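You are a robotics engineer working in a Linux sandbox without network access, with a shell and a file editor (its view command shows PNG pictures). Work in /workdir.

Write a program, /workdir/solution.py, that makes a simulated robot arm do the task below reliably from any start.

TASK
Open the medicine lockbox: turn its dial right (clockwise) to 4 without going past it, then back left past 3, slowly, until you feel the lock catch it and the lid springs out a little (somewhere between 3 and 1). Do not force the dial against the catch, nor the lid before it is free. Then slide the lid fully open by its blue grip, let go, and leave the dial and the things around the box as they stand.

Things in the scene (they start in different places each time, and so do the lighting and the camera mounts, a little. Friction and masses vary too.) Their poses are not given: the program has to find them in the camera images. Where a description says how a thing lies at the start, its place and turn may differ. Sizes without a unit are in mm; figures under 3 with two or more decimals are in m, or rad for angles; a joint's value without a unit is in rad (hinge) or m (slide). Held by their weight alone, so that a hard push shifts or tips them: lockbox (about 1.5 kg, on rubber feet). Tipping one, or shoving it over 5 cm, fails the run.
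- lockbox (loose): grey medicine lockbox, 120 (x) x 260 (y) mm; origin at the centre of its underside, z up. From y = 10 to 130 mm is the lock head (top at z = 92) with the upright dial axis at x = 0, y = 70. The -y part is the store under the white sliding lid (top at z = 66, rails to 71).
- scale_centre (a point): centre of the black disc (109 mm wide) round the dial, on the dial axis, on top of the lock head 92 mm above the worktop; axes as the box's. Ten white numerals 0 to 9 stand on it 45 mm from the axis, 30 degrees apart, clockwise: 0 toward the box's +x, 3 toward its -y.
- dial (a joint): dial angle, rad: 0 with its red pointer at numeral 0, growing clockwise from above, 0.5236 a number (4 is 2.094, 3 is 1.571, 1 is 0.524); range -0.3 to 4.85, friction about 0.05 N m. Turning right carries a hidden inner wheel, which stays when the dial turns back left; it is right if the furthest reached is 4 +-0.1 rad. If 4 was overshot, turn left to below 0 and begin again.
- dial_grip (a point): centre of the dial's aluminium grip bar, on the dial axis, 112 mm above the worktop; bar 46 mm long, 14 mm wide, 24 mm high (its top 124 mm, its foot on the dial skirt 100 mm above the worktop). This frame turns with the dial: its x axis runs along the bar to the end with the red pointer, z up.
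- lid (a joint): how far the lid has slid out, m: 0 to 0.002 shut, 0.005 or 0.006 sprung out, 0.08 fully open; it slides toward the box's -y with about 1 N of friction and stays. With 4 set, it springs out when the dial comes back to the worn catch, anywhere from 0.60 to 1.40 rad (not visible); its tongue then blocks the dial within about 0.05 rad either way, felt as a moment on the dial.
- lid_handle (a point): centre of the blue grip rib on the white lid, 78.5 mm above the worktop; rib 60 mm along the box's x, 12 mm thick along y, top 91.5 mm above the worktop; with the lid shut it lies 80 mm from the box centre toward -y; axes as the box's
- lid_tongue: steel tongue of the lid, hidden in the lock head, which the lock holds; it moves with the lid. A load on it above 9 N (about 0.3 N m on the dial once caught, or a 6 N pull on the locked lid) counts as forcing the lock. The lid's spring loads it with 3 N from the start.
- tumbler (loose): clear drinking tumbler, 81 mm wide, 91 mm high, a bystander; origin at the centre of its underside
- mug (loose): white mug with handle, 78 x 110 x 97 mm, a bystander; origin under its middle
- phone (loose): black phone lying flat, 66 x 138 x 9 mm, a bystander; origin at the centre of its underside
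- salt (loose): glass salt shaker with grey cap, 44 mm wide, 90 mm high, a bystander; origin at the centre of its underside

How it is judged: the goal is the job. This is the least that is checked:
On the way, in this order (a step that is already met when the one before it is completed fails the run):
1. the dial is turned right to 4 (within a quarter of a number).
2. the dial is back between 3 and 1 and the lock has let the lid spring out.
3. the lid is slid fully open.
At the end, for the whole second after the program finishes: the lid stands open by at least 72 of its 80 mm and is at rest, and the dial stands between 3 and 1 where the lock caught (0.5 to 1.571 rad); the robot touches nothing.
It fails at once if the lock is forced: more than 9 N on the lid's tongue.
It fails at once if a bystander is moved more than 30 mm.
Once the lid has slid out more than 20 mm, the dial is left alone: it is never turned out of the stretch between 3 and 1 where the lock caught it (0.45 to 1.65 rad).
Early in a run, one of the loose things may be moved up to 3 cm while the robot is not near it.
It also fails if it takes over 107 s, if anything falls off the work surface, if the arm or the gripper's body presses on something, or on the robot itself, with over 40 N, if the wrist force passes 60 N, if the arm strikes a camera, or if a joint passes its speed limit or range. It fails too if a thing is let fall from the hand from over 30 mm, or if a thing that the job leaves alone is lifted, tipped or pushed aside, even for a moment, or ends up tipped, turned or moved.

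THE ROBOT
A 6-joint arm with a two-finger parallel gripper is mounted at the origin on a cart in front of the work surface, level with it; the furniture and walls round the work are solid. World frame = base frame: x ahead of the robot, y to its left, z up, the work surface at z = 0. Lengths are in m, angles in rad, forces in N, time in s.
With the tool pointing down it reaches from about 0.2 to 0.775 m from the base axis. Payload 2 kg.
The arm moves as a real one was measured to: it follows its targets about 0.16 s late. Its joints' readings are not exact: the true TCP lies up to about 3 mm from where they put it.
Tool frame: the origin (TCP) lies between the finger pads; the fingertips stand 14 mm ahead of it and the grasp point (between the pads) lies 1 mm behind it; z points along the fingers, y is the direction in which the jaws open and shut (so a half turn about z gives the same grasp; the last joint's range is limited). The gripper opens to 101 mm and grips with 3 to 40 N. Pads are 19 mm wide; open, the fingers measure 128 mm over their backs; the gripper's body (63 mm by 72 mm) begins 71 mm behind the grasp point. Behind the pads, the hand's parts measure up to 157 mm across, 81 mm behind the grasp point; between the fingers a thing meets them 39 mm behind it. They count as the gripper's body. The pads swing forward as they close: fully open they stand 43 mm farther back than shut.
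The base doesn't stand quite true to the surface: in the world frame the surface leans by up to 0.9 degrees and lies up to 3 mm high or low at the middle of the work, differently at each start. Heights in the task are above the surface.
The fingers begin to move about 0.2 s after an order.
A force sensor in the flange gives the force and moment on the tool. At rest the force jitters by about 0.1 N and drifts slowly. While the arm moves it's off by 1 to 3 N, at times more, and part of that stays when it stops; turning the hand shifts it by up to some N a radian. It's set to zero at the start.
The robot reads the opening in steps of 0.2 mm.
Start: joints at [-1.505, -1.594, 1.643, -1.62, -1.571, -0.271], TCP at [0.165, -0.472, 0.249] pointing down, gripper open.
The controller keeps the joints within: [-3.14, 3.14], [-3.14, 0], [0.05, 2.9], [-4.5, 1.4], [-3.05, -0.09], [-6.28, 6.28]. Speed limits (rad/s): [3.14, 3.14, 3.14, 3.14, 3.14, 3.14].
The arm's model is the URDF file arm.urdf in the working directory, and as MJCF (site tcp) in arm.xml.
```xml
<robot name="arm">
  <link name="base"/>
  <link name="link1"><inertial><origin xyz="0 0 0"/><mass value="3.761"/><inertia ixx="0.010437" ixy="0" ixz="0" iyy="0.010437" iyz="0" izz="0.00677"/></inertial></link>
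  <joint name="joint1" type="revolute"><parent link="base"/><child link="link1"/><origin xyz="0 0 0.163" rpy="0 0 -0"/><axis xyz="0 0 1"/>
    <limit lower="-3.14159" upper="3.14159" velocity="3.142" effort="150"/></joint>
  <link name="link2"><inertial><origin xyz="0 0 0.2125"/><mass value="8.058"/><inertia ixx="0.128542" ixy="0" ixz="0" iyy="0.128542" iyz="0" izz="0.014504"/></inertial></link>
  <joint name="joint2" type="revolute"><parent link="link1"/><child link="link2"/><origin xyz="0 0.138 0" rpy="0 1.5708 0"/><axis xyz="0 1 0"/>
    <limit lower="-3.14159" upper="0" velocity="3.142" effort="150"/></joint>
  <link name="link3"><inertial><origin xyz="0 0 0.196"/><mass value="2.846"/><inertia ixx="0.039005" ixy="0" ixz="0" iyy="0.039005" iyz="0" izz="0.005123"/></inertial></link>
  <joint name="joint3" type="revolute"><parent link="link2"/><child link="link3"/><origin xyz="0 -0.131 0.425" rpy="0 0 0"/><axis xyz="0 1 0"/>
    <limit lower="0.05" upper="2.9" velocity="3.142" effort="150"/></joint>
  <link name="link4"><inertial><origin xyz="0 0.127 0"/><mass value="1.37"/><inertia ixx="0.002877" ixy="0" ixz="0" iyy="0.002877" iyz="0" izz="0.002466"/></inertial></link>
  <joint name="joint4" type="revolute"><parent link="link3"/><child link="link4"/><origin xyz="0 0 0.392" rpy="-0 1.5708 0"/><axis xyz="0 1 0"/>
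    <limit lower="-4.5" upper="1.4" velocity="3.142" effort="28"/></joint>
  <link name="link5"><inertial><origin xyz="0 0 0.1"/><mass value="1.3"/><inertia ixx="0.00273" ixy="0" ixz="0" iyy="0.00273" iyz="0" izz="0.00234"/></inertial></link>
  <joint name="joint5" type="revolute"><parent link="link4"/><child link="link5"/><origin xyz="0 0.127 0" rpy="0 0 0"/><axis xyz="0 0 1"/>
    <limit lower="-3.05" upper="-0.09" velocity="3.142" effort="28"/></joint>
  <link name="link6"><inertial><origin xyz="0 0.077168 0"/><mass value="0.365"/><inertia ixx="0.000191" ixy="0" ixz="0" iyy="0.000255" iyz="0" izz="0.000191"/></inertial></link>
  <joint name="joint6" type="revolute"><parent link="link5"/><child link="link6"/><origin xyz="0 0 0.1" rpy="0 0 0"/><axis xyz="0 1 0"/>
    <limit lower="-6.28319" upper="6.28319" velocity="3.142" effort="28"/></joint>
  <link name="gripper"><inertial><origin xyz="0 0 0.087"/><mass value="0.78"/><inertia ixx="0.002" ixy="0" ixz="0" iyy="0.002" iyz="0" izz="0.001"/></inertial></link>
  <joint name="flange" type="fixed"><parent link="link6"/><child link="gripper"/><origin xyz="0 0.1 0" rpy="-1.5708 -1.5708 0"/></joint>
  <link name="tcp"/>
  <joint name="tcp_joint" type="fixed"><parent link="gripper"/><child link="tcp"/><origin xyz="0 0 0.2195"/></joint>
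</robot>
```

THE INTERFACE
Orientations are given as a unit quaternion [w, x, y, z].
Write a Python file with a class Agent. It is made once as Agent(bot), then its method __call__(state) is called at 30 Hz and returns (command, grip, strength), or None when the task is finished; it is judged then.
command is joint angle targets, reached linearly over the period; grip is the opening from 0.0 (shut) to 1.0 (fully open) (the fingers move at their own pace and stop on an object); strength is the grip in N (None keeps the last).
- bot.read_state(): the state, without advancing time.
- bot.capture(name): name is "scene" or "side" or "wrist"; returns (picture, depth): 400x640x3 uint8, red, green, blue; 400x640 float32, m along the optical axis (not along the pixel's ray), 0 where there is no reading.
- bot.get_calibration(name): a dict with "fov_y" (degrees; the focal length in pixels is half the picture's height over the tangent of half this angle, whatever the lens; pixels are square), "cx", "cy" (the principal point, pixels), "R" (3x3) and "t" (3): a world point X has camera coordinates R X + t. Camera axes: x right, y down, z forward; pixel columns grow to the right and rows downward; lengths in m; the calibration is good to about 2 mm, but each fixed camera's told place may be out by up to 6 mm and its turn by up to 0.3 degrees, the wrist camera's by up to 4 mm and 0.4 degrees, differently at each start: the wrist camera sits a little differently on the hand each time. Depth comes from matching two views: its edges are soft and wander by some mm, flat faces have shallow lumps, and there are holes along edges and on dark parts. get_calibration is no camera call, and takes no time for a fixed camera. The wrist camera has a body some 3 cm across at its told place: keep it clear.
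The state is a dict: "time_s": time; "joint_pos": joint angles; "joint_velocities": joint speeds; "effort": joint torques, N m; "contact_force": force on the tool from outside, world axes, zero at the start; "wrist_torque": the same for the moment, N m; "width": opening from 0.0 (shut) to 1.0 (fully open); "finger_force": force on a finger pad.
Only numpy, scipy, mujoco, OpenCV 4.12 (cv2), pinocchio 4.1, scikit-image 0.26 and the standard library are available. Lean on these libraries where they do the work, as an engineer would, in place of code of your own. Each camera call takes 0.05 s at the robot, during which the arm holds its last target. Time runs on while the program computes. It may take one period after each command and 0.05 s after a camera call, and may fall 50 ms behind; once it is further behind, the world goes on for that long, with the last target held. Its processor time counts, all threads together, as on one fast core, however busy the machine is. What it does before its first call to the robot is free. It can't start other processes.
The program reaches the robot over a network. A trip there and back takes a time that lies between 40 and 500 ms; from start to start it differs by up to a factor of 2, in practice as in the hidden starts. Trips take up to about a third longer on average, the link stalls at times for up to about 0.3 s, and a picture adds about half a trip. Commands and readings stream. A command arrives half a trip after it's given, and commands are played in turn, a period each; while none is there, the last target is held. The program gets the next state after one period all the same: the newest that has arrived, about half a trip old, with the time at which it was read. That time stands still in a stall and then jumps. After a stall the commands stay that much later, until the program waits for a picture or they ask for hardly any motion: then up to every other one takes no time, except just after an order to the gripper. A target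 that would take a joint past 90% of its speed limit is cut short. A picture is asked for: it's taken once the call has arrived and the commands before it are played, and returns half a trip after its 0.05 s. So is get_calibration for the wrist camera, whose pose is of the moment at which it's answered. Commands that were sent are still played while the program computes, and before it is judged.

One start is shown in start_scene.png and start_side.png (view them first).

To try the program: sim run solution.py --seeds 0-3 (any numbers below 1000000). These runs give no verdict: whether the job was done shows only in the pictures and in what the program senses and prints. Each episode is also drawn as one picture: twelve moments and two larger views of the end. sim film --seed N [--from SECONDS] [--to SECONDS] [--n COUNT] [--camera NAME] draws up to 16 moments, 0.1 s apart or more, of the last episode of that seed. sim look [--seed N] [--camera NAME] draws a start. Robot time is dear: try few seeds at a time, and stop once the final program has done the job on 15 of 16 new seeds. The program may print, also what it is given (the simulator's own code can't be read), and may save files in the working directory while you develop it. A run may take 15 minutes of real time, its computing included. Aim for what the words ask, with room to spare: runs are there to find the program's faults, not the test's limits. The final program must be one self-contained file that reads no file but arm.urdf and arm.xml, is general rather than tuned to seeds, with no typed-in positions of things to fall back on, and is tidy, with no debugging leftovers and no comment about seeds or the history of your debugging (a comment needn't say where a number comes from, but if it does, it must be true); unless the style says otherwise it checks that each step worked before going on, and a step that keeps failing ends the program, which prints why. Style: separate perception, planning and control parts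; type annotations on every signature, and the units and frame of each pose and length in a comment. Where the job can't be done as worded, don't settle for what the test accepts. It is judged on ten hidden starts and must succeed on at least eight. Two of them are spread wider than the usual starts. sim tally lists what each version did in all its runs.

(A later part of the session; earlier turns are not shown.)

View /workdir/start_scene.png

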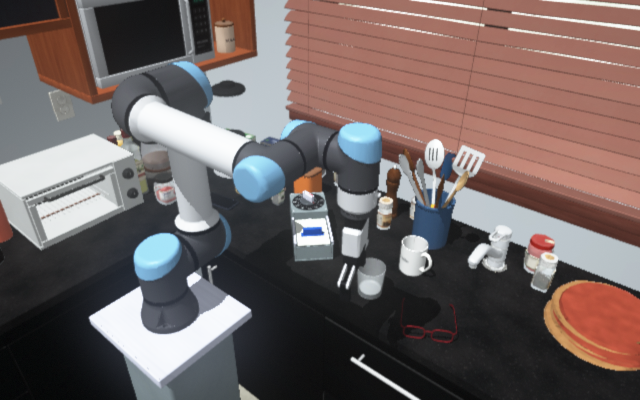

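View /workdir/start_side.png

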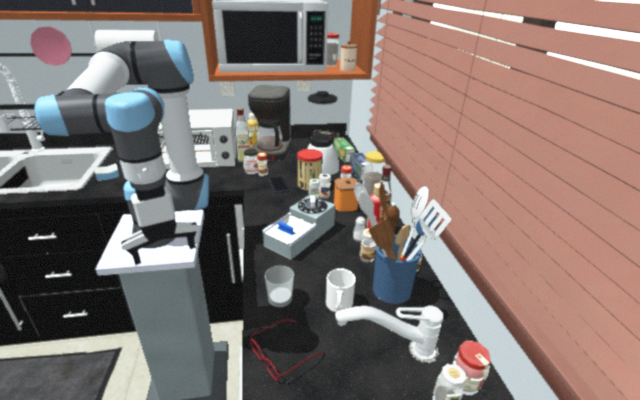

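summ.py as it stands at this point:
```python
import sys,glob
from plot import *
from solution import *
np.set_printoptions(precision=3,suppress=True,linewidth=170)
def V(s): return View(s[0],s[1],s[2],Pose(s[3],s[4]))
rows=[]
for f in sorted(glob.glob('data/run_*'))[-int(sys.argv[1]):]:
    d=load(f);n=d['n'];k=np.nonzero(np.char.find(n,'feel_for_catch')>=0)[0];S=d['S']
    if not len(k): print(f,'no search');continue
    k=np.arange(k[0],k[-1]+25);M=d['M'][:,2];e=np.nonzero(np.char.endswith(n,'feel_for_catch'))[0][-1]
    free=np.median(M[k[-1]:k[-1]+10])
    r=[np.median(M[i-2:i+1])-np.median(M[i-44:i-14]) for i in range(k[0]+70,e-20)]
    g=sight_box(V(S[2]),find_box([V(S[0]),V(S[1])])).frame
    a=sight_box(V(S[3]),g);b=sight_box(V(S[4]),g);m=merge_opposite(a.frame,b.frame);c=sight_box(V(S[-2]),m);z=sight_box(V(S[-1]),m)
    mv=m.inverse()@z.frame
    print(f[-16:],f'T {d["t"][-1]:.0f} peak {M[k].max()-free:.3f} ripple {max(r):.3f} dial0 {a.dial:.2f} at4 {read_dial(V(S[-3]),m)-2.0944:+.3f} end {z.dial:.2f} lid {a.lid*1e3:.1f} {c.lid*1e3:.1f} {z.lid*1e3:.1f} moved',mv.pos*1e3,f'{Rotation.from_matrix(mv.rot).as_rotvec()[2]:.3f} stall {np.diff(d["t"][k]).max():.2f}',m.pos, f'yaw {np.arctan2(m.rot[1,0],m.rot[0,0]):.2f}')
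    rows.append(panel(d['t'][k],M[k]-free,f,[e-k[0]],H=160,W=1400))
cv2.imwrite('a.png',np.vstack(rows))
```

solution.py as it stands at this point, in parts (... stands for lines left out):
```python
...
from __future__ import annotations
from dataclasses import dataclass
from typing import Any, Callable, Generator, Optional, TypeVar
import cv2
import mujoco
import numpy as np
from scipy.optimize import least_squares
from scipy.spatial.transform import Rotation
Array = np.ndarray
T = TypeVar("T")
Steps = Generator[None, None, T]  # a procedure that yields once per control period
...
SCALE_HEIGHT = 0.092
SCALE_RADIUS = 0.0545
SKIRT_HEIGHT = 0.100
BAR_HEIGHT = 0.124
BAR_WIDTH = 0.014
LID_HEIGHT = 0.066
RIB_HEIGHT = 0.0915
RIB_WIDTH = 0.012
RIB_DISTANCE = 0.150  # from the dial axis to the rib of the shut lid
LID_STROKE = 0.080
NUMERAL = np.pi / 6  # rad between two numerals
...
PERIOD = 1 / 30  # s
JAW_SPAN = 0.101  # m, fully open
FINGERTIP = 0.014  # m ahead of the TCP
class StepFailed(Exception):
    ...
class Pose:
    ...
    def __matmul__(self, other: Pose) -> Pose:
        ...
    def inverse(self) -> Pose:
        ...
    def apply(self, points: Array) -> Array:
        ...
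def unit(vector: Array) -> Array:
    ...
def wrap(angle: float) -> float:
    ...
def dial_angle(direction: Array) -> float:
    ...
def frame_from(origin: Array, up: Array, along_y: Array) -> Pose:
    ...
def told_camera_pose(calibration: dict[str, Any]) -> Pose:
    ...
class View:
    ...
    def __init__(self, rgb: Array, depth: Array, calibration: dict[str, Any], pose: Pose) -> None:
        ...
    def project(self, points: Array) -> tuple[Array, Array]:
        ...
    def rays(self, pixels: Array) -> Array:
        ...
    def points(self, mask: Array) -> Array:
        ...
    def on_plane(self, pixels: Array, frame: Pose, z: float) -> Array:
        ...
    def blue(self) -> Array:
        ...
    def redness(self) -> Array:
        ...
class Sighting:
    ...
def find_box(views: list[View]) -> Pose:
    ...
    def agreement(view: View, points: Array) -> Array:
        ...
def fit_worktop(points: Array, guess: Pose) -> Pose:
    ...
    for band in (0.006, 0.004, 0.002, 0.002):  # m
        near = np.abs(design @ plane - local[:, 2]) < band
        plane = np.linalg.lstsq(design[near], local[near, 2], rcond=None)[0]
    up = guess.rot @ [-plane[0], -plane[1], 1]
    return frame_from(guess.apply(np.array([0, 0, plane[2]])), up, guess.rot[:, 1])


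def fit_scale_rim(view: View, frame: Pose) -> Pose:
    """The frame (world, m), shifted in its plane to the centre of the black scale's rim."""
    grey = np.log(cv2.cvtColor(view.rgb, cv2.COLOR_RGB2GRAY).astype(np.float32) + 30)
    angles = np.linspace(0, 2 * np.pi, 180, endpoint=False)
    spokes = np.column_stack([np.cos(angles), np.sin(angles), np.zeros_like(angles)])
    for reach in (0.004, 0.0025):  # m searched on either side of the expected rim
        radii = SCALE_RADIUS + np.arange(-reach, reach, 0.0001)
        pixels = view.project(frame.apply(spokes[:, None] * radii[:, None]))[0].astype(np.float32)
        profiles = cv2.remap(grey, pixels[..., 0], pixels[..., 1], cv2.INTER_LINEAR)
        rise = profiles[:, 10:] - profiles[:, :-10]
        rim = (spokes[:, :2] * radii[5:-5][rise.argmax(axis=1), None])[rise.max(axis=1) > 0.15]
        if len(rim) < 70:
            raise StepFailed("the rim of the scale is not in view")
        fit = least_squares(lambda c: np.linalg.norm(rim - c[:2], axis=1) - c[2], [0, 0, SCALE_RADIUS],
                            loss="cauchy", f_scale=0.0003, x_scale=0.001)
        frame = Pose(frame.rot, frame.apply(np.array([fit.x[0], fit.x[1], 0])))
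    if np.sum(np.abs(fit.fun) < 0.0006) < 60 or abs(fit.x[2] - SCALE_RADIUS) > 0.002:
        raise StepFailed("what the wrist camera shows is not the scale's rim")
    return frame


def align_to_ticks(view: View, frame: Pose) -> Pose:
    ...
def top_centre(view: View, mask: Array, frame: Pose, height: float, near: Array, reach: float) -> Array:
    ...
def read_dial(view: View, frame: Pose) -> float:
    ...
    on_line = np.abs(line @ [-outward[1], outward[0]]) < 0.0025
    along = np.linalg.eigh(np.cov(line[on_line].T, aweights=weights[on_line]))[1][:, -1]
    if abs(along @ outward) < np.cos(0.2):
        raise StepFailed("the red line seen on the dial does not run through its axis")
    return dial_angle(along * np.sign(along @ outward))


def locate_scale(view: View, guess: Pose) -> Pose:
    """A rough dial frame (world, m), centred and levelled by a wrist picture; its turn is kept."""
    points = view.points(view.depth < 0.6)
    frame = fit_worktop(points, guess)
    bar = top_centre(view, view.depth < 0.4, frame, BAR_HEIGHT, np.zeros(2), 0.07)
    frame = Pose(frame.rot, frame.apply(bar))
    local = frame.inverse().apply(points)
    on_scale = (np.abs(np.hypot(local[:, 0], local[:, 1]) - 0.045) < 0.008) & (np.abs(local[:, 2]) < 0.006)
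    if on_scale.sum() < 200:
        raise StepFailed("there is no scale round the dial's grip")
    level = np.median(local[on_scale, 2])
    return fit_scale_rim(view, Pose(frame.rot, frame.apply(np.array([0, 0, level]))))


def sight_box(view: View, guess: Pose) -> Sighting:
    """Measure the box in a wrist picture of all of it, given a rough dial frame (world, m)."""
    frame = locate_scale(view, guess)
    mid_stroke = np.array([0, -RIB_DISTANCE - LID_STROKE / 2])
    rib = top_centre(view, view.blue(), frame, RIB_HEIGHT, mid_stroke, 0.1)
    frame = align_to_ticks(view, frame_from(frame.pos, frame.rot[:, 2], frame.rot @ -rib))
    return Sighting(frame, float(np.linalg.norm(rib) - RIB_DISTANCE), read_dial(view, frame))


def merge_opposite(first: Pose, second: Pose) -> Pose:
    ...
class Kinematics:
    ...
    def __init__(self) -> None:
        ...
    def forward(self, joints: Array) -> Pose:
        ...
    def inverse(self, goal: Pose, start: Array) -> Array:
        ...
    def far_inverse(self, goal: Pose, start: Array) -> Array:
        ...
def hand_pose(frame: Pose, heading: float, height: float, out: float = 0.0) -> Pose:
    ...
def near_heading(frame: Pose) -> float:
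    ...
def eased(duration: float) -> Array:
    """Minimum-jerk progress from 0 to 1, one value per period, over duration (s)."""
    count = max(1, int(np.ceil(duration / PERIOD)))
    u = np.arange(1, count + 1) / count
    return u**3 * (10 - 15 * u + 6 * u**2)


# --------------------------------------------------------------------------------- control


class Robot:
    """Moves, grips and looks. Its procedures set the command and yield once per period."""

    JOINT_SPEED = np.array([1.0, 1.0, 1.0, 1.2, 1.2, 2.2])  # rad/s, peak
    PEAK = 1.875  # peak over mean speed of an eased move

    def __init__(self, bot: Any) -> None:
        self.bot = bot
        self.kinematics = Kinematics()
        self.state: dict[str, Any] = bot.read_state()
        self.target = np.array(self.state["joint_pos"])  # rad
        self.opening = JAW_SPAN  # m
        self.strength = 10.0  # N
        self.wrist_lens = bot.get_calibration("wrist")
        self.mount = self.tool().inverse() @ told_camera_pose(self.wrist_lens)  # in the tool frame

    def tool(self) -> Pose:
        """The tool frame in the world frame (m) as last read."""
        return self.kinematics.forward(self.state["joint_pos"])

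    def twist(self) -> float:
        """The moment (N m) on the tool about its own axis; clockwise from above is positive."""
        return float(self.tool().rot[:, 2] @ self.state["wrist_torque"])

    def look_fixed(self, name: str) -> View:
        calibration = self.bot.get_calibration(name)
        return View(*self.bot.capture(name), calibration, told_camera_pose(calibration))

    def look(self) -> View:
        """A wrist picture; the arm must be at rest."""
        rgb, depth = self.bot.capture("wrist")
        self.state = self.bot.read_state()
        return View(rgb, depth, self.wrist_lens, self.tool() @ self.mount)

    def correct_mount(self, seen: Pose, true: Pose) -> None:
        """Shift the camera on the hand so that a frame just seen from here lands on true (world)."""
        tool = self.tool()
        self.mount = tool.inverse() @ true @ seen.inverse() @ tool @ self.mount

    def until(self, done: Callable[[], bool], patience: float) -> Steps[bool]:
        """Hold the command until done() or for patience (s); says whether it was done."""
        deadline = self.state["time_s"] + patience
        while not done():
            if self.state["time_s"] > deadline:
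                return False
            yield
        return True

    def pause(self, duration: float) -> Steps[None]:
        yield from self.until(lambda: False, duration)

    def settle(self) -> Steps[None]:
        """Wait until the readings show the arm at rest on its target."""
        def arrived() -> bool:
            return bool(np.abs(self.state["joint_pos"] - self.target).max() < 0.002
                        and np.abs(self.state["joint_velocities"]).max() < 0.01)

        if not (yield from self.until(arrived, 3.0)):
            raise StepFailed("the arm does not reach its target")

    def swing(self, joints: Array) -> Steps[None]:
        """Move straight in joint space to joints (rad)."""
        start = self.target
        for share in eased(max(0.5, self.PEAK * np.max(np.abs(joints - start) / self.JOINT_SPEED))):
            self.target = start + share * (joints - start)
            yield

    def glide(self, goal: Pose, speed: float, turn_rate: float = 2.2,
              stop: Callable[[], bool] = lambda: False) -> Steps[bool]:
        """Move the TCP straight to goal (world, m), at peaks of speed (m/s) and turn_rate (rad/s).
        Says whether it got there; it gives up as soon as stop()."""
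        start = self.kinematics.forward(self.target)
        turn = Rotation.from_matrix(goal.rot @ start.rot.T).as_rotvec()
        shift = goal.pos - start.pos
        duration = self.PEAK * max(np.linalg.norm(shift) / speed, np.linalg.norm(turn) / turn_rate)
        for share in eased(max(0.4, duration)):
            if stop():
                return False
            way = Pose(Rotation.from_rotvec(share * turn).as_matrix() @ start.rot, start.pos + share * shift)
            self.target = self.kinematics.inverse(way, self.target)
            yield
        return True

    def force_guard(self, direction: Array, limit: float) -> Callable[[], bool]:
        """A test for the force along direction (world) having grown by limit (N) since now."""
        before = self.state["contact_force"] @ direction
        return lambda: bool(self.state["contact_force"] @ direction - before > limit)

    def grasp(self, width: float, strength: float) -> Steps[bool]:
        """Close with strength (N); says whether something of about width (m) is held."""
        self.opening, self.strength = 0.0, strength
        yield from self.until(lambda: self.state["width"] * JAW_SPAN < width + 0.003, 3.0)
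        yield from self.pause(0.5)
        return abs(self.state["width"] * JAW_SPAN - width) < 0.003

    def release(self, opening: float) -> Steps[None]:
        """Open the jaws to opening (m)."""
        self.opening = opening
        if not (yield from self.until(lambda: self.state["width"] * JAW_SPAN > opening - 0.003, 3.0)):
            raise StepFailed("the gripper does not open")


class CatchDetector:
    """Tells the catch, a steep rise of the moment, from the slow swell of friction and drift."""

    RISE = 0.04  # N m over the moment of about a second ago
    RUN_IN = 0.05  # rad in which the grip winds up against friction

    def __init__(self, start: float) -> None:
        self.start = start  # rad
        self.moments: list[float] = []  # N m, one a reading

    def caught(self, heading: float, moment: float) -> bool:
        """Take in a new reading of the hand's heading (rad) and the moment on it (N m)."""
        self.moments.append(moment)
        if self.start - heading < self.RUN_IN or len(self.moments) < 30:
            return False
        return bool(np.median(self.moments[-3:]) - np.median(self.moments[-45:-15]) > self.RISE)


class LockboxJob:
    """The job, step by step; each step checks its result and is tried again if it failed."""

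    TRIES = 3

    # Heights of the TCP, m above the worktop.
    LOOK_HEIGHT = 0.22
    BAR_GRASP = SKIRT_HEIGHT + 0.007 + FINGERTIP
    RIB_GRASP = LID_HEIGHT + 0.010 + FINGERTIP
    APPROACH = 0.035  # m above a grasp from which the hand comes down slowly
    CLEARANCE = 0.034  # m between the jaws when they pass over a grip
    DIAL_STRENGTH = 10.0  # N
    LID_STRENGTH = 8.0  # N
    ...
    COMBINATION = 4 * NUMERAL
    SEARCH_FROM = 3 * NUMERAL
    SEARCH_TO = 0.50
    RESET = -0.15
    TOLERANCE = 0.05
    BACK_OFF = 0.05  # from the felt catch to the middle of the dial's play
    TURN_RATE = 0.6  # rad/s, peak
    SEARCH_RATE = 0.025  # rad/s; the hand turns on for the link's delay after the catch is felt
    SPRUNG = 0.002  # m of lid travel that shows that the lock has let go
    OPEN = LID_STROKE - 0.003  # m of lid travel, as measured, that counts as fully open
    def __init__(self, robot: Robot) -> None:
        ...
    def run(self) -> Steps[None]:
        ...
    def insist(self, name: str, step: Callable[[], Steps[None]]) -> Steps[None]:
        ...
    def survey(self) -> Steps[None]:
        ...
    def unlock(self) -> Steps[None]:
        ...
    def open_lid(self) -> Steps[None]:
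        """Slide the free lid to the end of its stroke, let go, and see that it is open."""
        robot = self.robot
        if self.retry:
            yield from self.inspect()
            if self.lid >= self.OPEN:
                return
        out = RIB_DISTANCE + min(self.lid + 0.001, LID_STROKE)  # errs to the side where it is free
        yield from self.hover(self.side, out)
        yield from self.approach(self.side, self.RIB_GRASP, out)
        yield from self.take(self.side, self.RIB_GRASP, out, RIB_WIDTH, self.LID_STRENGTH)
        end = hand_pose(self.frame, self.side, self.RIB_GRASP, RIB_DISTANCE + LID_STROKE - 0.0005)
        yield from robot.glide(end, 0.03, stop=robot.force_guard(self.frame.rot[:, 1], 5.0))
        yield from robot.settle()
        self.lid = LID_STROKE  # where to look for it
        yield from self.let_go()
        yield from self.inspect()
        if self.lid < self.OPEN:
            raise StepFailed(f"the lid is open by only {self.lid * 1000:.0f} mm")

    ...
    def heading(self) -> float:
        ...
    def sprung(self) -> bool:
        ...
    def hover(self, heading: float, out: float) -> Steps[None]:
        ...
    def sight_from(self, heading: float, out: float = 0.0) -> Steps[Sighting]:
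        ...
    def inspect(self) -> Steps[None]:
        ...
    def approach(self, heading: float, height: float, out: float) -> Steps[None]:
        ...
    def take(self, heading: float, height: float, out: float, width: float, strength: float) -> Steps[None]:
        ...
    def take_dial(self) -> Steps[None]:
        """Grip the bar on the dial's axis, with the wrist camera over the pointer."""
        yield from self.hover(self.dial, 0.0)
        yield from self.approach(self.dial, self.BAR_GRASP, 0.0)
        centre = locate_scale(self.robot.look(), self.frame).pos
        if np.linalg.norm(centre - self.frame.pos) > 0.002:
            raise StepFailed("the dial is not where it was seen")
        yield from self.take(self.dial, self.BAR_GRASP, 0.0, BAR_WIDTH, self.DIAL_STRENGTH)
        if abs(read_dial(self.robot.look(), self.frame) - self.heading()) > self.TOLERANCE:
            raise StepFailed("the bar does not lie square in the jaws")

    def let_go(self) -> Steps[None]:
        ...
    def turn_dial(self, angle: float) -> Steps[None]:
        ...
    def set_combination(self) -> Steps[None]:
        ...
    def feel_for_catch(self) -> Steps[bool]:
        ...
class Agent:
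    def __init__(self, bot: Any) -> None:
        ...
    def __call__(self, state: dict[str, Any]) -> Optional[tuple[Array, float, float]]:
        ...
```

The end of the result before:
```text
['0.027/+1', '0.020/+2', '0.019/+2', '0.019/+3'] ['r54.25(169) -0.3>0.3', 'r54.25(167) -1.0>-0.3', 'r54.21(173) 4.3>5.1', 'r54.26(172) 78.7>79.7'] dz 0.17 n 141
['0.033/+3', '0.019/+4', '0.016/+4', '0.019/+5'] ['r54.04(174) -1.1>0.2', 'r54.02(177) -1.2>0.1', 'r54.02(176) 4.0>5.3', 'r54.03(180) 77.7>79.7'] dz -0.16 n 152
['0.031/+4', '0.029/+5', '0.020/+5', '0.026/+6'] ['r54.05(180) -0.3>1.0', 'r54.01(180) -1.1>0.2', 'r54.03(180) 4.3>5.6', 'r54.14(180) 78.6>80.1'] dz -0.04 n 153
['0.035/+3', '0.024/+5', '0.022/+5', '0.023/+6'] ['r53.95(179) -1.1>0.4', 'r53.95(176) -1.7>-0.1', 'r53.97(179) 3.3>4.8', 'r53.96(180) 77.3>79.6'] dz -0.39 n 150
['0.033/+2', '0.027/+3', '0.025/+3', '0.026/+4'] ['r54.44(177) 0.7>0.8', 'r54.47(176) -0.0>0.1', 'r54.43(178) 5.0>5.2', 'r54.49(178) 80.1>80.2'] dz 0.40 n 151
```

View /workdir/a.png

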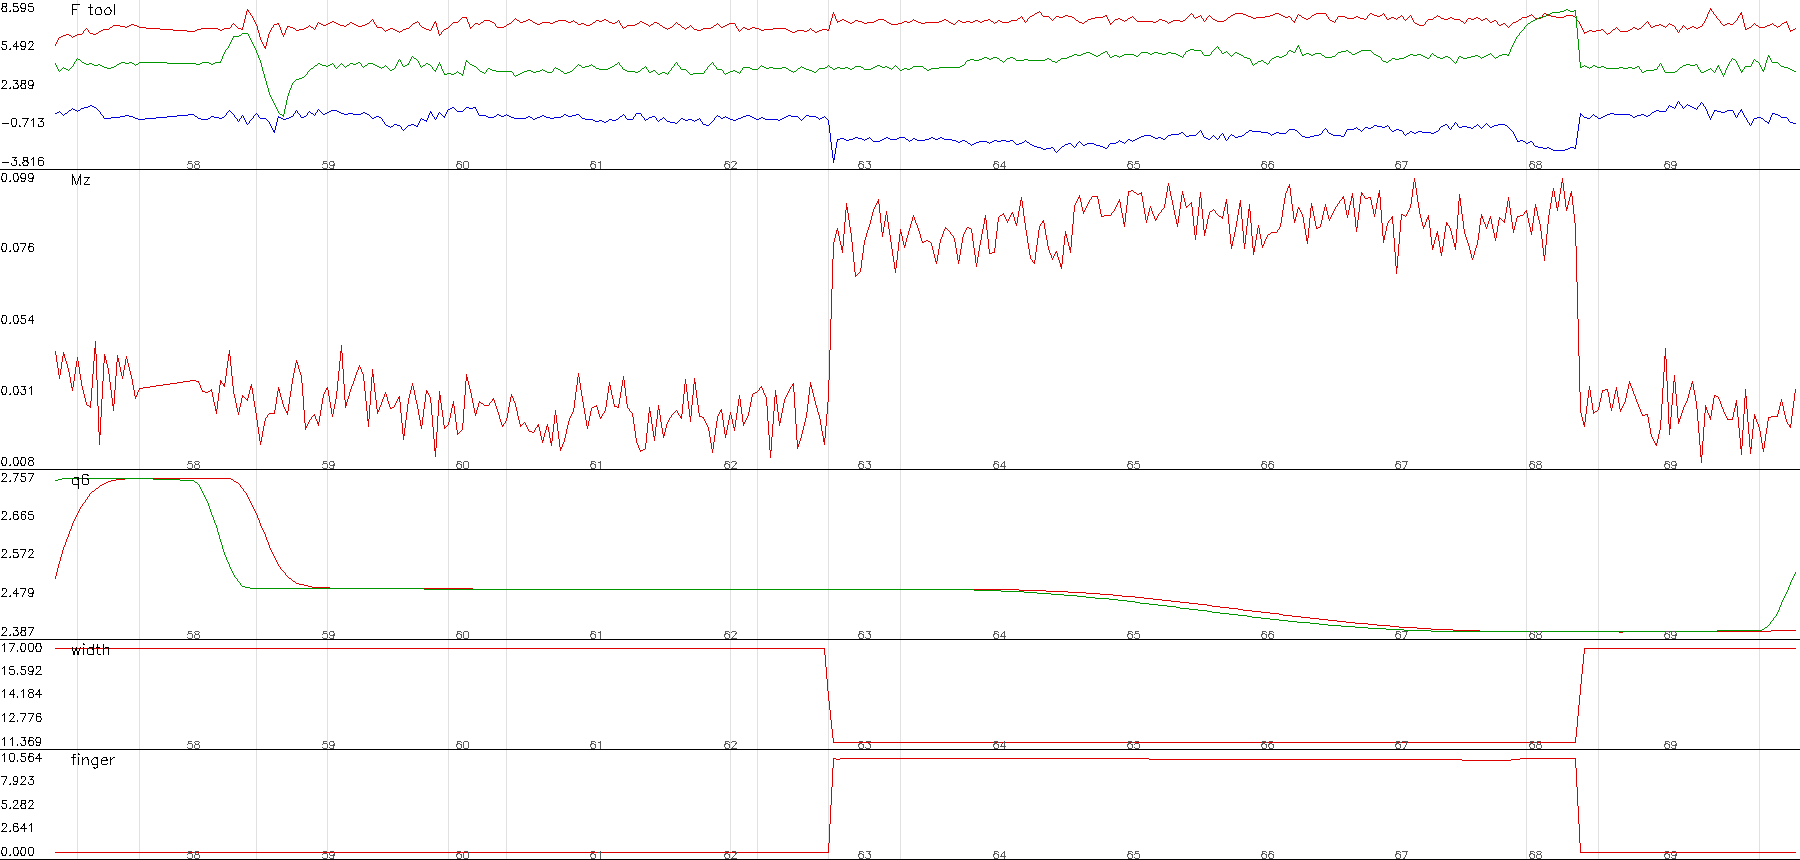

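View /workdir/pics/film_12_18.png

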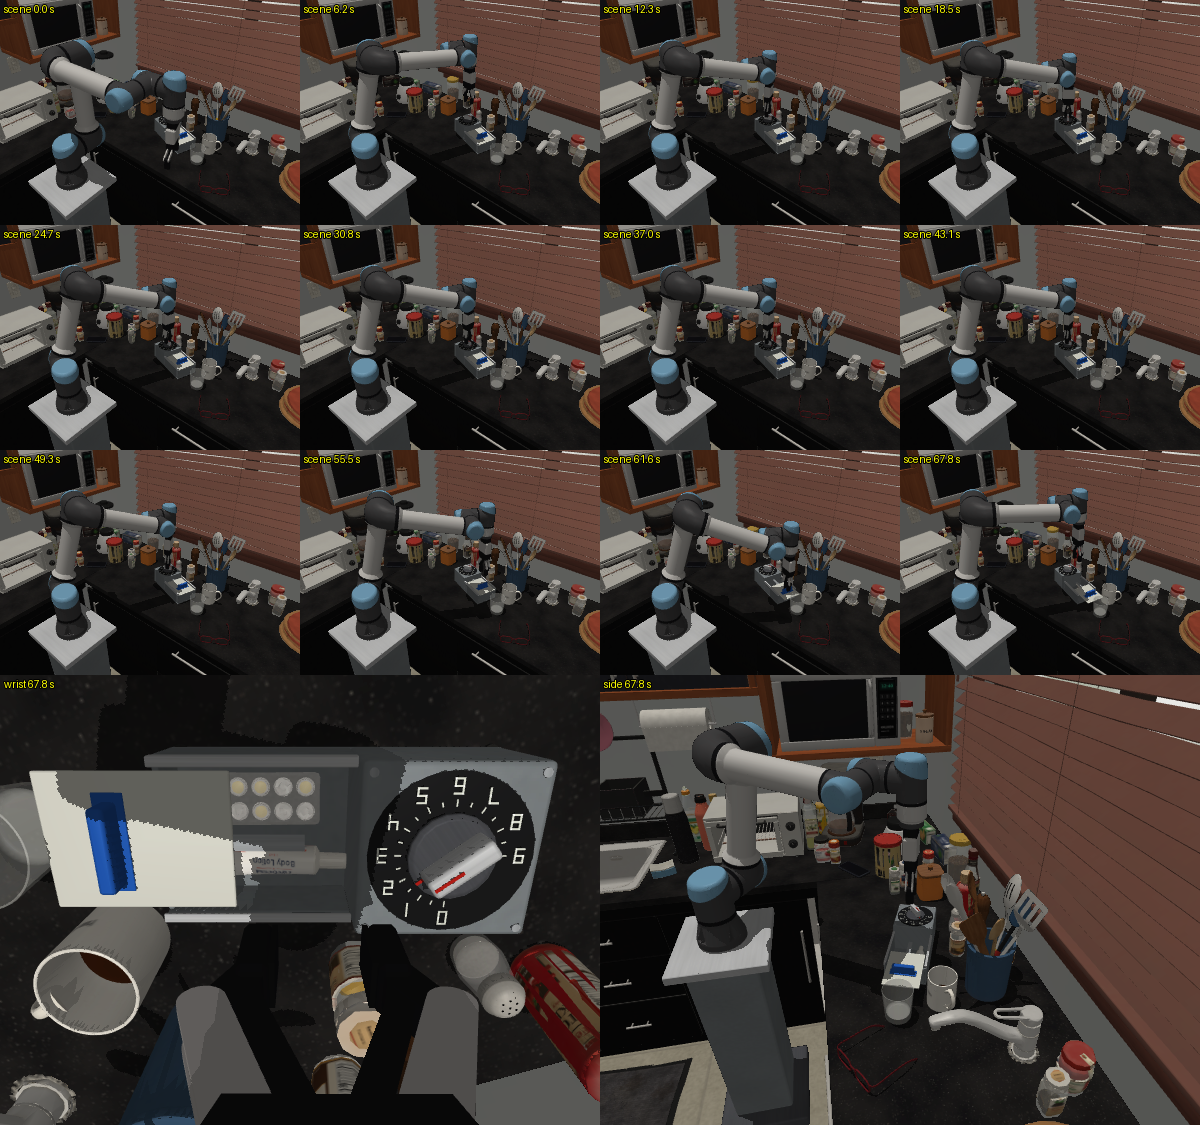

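```bash
cd /workdir; python - <<'E'
s=open('solution.py').read()
def rep(a,b):
    global s
    assert s.count(a)==1,a
    s=s.replace(a,b)
rep('''def fit_scale_rim(view: View, frame: Pose) -> Pose:
    """The frame (world, m), shifted in its plane to the centre of the black scale's rim."""''','''def fit_scale_rim(view: View, frame: Pose) -> tuple[Pose, float]:
    """The frame (world, m) shifted in its plane to the centre of the black scale's rim, and the
    rim's measured radius (m)."""''')
rep('''not the scale's rim")
    return frame
''','''not the scale's rim")
    return frame, float(fit.x[2])
''')
rep('''def locate_scale(view: View, guess: Pose) -> Pose:
    """A rough dial frame (world, m), centred and levelled by a wrist picture; its turn is kept."""''','''def locate_scale(view: View, guess: Pose) -> tuple[Pose, float]:
    """A rough dial frame (world, m) centred and levelled by a wrist picture, its turn kept, and
    the scale's measured radius (m)."""''')
rep("    frame = locate_scale(view, guess)\n","    frame, radius = locate_scale(view, guess)\n")
rep('''    return Sighting(frame, float(np.linalg.norm(rib) - RIB_DISTANCE), read_dial(view, frame))
''','''    # The scale's known size takes the depth reading's gain error out of the rib's distance.
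    lid = float(np.linalg.norm(rib) * SCALE_RADIUS / radius - RIB_DISTANCE)
    return Sighting(frame, lid, read_dial(view, frame))
''')
rep('''        centre = locate_scale(self.robot.look(), self.frame).pos
        if np.linalg.norm(centre - self.frame.pos) > 0.002:''','''        seen, _ = locate_scale(self.robot.look(), self.frame)
        if np.linalg.norm(seen.pos - self.frame.pos) > 0.002:''')
rep("RISE = 0.04  # N m over the moment of about a second ago","RISE = 0.045  # N m over the moment of about half a second ago")
rep("len(self.moments) < 30","len(self.moments) < 24")
rep("np.median(self.moments[-3:]) - np.median(self.moments[-45:-15])","np.median(self.moments[-5:]) - np.median(self.moments[-24:-10])")
rep("SKIRT_HEIGHT + 0.007","SKIRT_HEIGHT + 0.008")
rep("LID_STROKE - 0.0005","LID_STROKE - 0.001")
rep("min(self.lid + 0.001, LID_STROKE)  # errs to the side where it is free","min(self.lid, LID_STROKE)")
open('solution.py','w').write(s)
E
sed -i 's/M\[i-2:i+1\])-np.median(M\[i-44:i-14\]/M[i-4:i+1])-np.median(M[i-23:i-9]/' summ.py
sim film --seed 18 --from 58 --to 67 --n 4 --camera side; python plot.py $(ls data/run_*1648*) 55 66
python - <<'E'
import glob,pickle
from solution import *
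def V(s): return View(s[0],s[1],s[2],Pose(s[3],s[4]))
L,S=pickle.load(open(glob.glob('data/run_*1648*')[0],'rb'))
g=sight_box(V(S[2]),find_box([V(S[0]),V(S[1])])).frame
v=V(S[-1]);P=g.inverse().apply(v.points(v.depth>0));P[:,2]+=.092
k=(P[:,1]<-.26)&(abs(P[:,0])<.06)
for z in (.01,.03,.05,.07,.08,.09):
    q=P[k&(abs(P[:,2]-z)<.004)];print(z,len(q),q[:,1].max() if len(q) else '', q[:,1].min() if len(q) else '')
q=P[k&(abs(P[:,2]-.066)<.002)];print('lid end',np.percentile(q[:,1],[1,5]))
E
```

View /workdir/a.png

```text
picture: /workdir/pics/part_0_18.png
0.01 754 -0.2602187463831227 -0.3763157444566757
0.03 759 -0.27535759752234046 -0.3557583193999232
0.05 991 -0.2626916158474425 -0.35693112896765194
0.07 988 -0.26046218491489026 -0.35369101972126377
0.08 1046 -0.2786738666306794 -0.3471524392903334
0.09 250 -0.27792480657914287 -0.34013409110929566
lid end [-0.34952777 -0.33715145]
```

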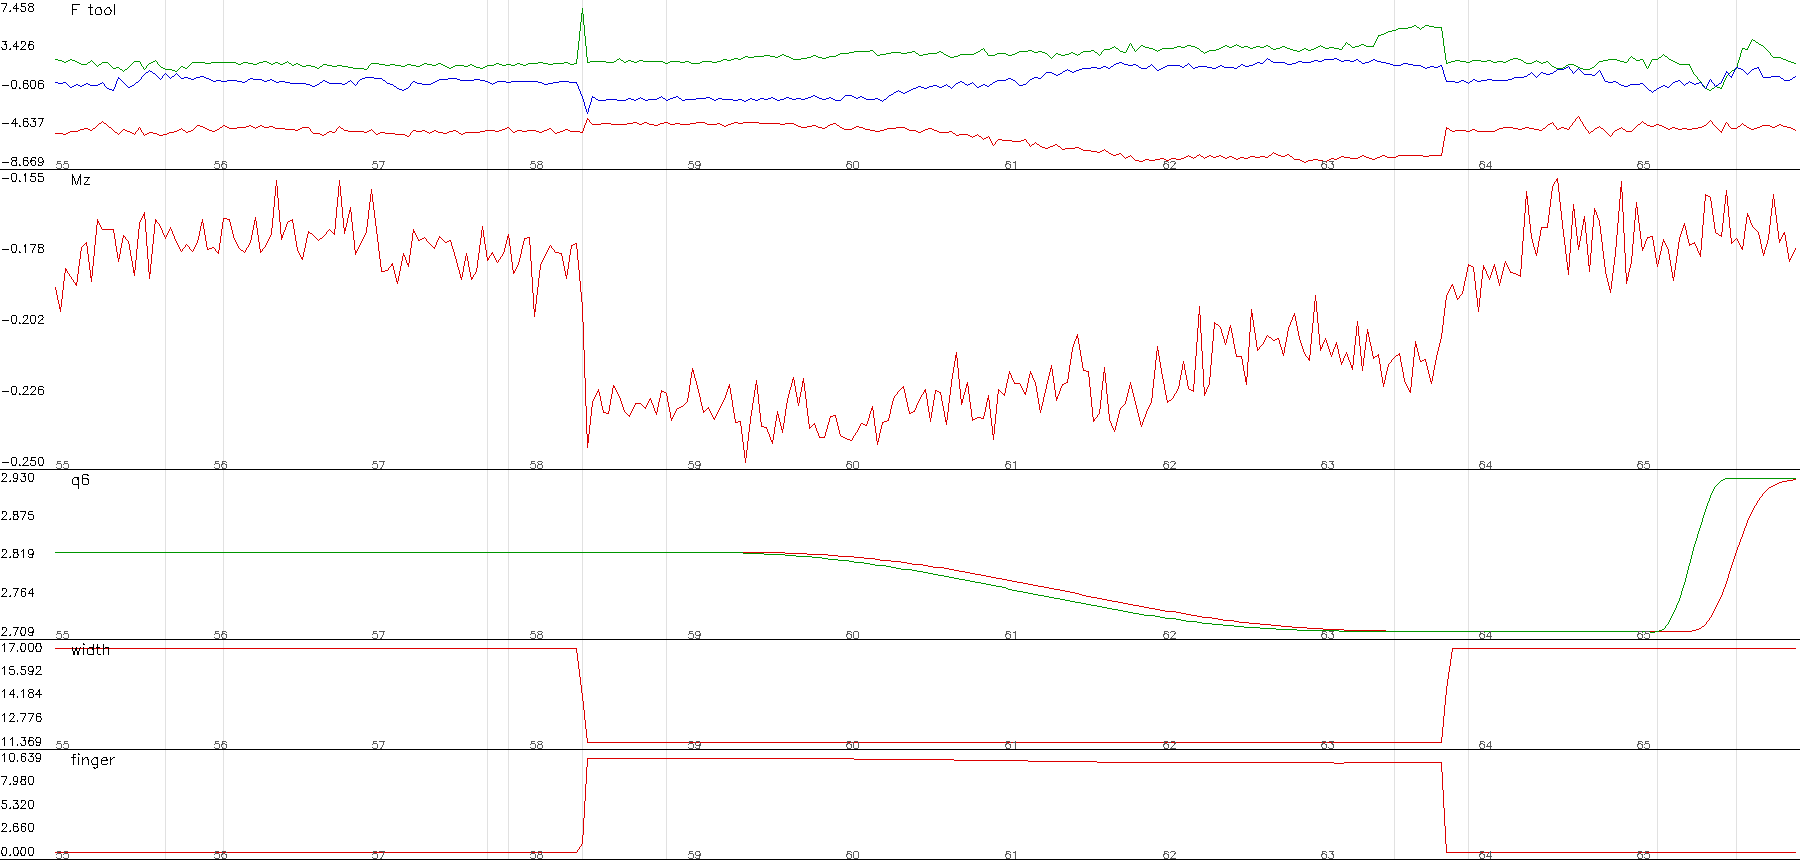

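View /workdir/pics/part_0_18.png

```bash
cd /workdir; python - <<'E'
import glob,pickle
from solution import *
def V(s): return View(s[0],s[1],s[2],Pose(s[3],s[4]))
L,S=pickle.load(open(glob.glob('data/run_*1648*')[0],'rb'))
g=sight_box(V(S[2]),find_box([V(S[0]),V(S[1])])).frame
o=[]
for i in (0,1,2,-1):
    v=V(S[i]);P=g.inverse().apply(v.points(v.depth>0));P[:,2]+=.092;P=P[np.argsort(P[:,2])];P=P[(P[:,2]>.02)&(P[:,2]<.11)]
    im=np.zeros((500,450,3),np.uint8);col=cv2.applyColorMap(np.clip((P[:,2]-.02)/.09*255,0,255).astype(np.uint8)[:,None],cv2.COLORMAP_JET)[:,0]
    for p,c in zip(P,col): cv2.circle(im,(int(p[0]*1500+200),int((-p[1]-.1)*1500)),1,c.tolist(),-1)
    cv2.line(im,(0,270),(450,270),(255,255,255));o.append(im)
cv2.imwrite('b.png',np.hstack(o))
E
```

View /workdir/b.png

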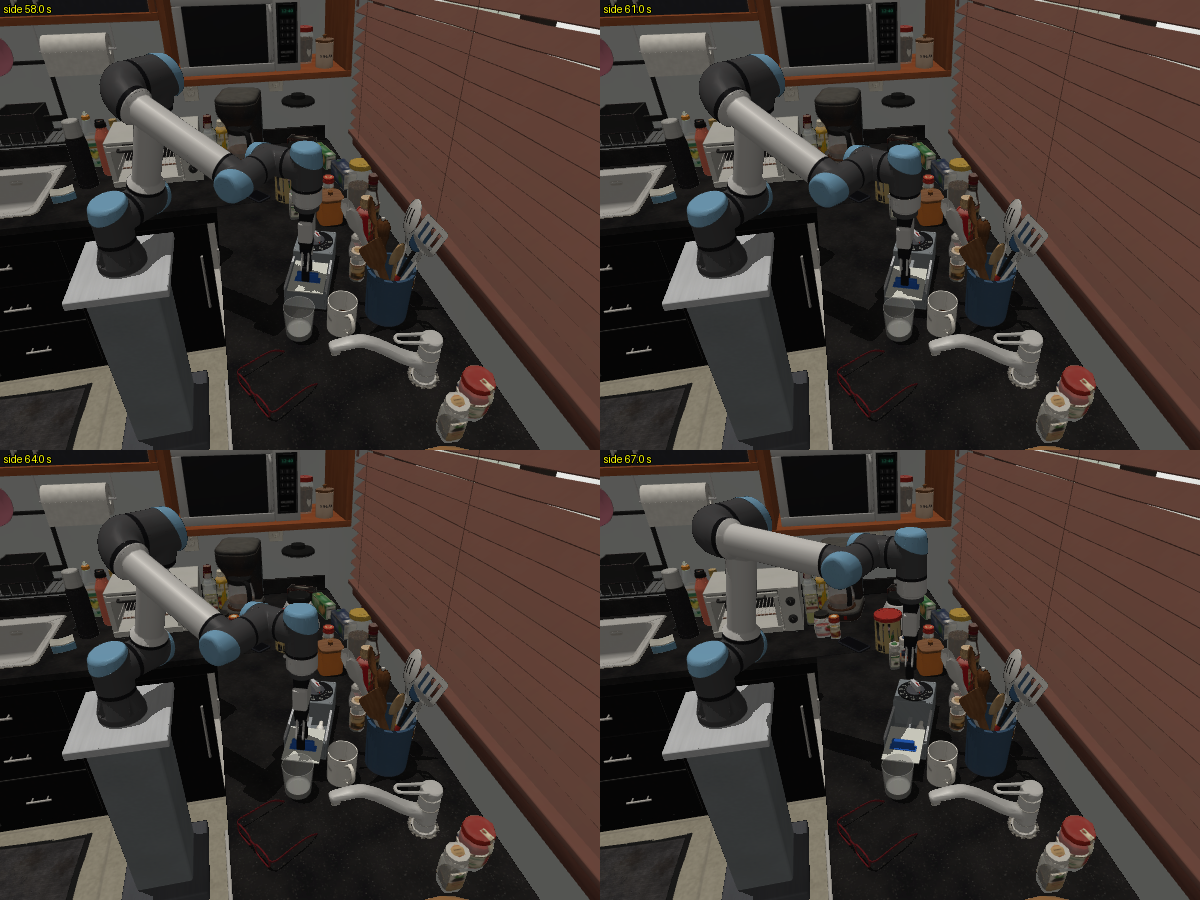

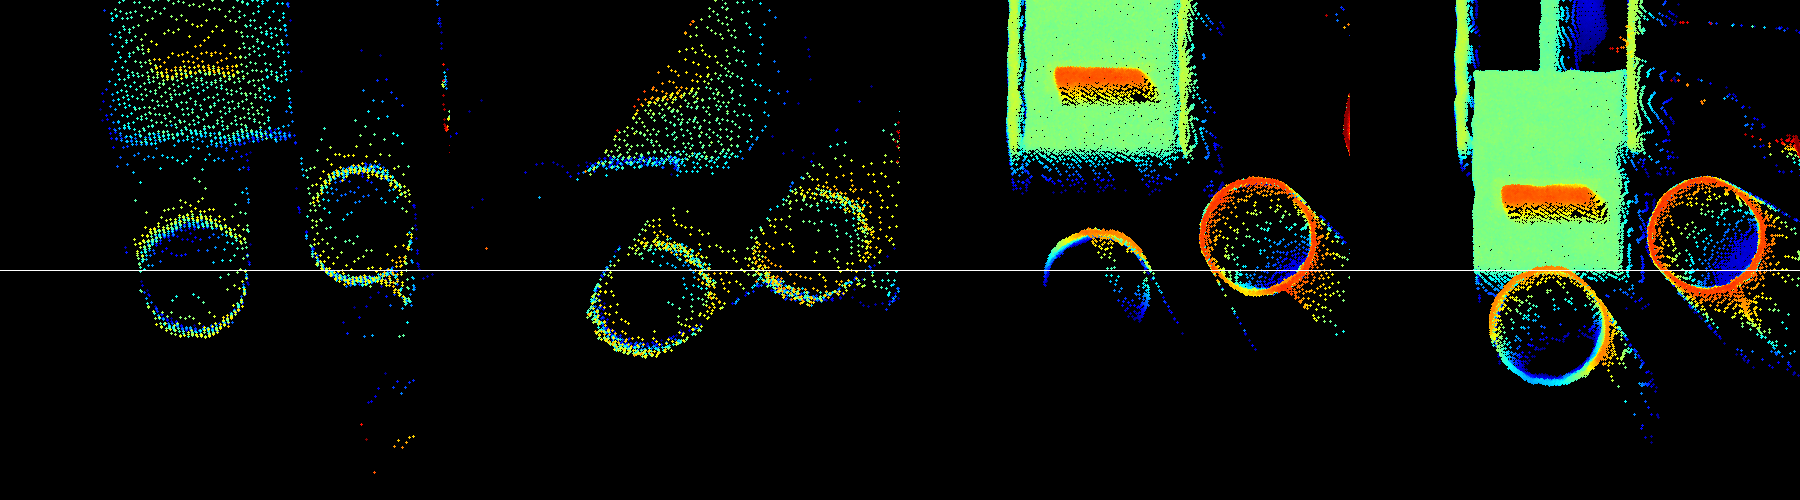

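```bash
cd /workdir; cat solution.py > probe.py; cat >> probe.py <<'E'

class Agent:
    def __init__(s,bot): s.r=Robot(bot)
    def __call__(s,st):
        import pickle,time
        vs=[s.r.look_fixed('side'),s.r.look_fixed('scene')];g=find_box(vs)
        P=g.inverse().apply(vs[0].points(vs[0].depth>0));P[:,2]+=.092
        q=P[(abs(P[:,0])<.055)&(P[:,1]<-.215)&(P[:,2]>.04)&(P[:,2]<.12)]
        gap=-np.sort(q[:,1])[::-1][25]-.2 if len(q)>25 else 1
        print(f'GAP {gap*1e3:.0f}',g.pos[:2].round(3),round(np.arctan2(g.rot[1,0],g.rot[0,0]),2))
E
sim run probe.py --seeds 20-51 | grep -E "^seed.*(ran|err)|GAP|Error|Fail" | paste - - | cut -c1-110
python - <<'E'
import glob,pickle
from solution import *
def V(s): return View(s[0],s[1],s[2],Pose(s[3],s[4]))
o=[]
for f in sorted(glob.glob('data/run_*')):
  L,S=pickle.load(open(f,'rb'))
  g=sight_box(V(S[2]),find_box([V(S[0]),V(S[1])])).frame;r=[]
  for i in (2,-1):
    v=V(S[i]);P=g.inverse().apply(v.points(v.depth>0));P[:,2]+=.092;P=P[np.argsort(P[:,2])];P=P[(P[:,2]>.004)&(P[:,2]<.13)]
    im=np.zeros((560,300,3),np.uint8);col=cv2.applyColorMap(np.clip((P[:,2])/.11*255,0,255).astype(np.uint8)[:,None],cv2.COLORMAP_JET)[:,0]
    u=(P[:,0]*1000+150).astype(int);w=((-P[:,1]+.2)*1000).astype(int);k=(u>=0)&(u<300)&(w>=0)&(w<560);im[w[k],u[k]]=col[k]
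    cv2.rectangle(im,(90,140),(210,480),(255,255,255));r.append(im)
  o.append(np.vstack(r))
cv2.imwrite('b.png',np.hstack(o))
E
```

View /workdir/b.png

```text
seed 20: ran (1.92 s)	    GAP 124 [ 0.562 -0.067] -0.5
seed 21: ran (2.1 s, 0.05 s of it while the program computed)	    GAP 104 [ 0.475 -0.033] 0.08
seed 22: ran (2.01 s)	    GAP 99 [ 0.469 -0.064] -0.0
seed 23: ran (1.82 s)	    GAP 1000 [ 0.492 -0.12 ] -0.63
seed 24: ran (1.98 s)	    GAP 327 [0.398 0.135] 0.21
seed 25: ran (1.97 s)	    GAP 1000 [ 0.595 -0.13 ] -0.39
seed 26: ran (1.87 s)	    GAP 233 [0.431 0.079] 0.14
seed 27: ran (1.77 s)	    GAP 160 [ 0.616 -0.033] -0.31
seed 28: ran (2.02 s)	    GAP 268 [0.43  0.164] 0.5
seed 29: ran (2.1 s)	    GAP 135 [ 0.532 -0.069] -0.45
seed 30: ran (2.11 s)	    GAP 91 [ 0.58  -0.086] -0.21
seed 31: ran (1.98 s, 0.05 s of it while the program computed)	    GAP 116 [ 0.416 -0.037] 0.24
seed 32: ran (2.02 s)	    GAP 104 [ 0.574 -0.074] -0.16
seed 33: ran (1.95 s, 0.05 s of it while the program computed)	    GAP 194 [ 0.642 -0.011] -0.55
seed 34: ran (1.83 s)	    GAP 208 [0.494 0.033] 0.18
seed 35: ran (1.91 s)	    GAP 1000 [ 0.596 -0.118] -0.31
seed 36: ran (2.15 s, 0.05 s of it while the program computed)	    GAP 210 [0.461 0.052] -0.05
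seed 37: ran (1.95 s, 0.06 s of it while the program computed)	    GAP 108 [ 0.595 -0.094] -0.18
seed 38: ran (1.77 s)	    GAP 124 [ 0.567 -0.072] 0.26
seed 39: ran (2.1 s)	    GAP 165 [0.442 0.021] 0.65
seed 40: ran (1.82 s)	    GAP 249 [0.509 0.093] 0.08
seed 41: ran (1.79 s)	    GAP 158 [0.53 0.03] 0.08
seed 42: ran (1.77 s)	    GAP 223 [0.453 0.113] 0.5
seed 43: ran (2.11 s, 0.06 s of it while the program computed)	    GAP 165 [0.561 0.023] 0.03
seed 44: ran (2.12 s)	    GAP 1000 [ 0.462 -0.105] 0.03
seed 45: ran (1.79 s)	    GAP 163 [ 0.545 -0.008] 0.08
seed 46: ran (1.82 s)	    GAP 63 [ 0.543 -0.074] 0.18
seed 47: ran (1.78 s)	    GAP 306 [0.474 0.105] 0.37
seed 48: ran (1.87 s, 0.07 s of it while the program computed)	    GAP 1000 [ 0.467 -0.02 ] -0.47
seed 49: ran (2.02 s)	    GAP 88 [0.556 0.017] 0.37
seed 50: ran (1.77 s)	    GAP 1000 [ 0.537 -0.144] -0.1
seed 51: ran (1.94 s)	    GAP 31 [ 0.564 -0.183] -0.13
```

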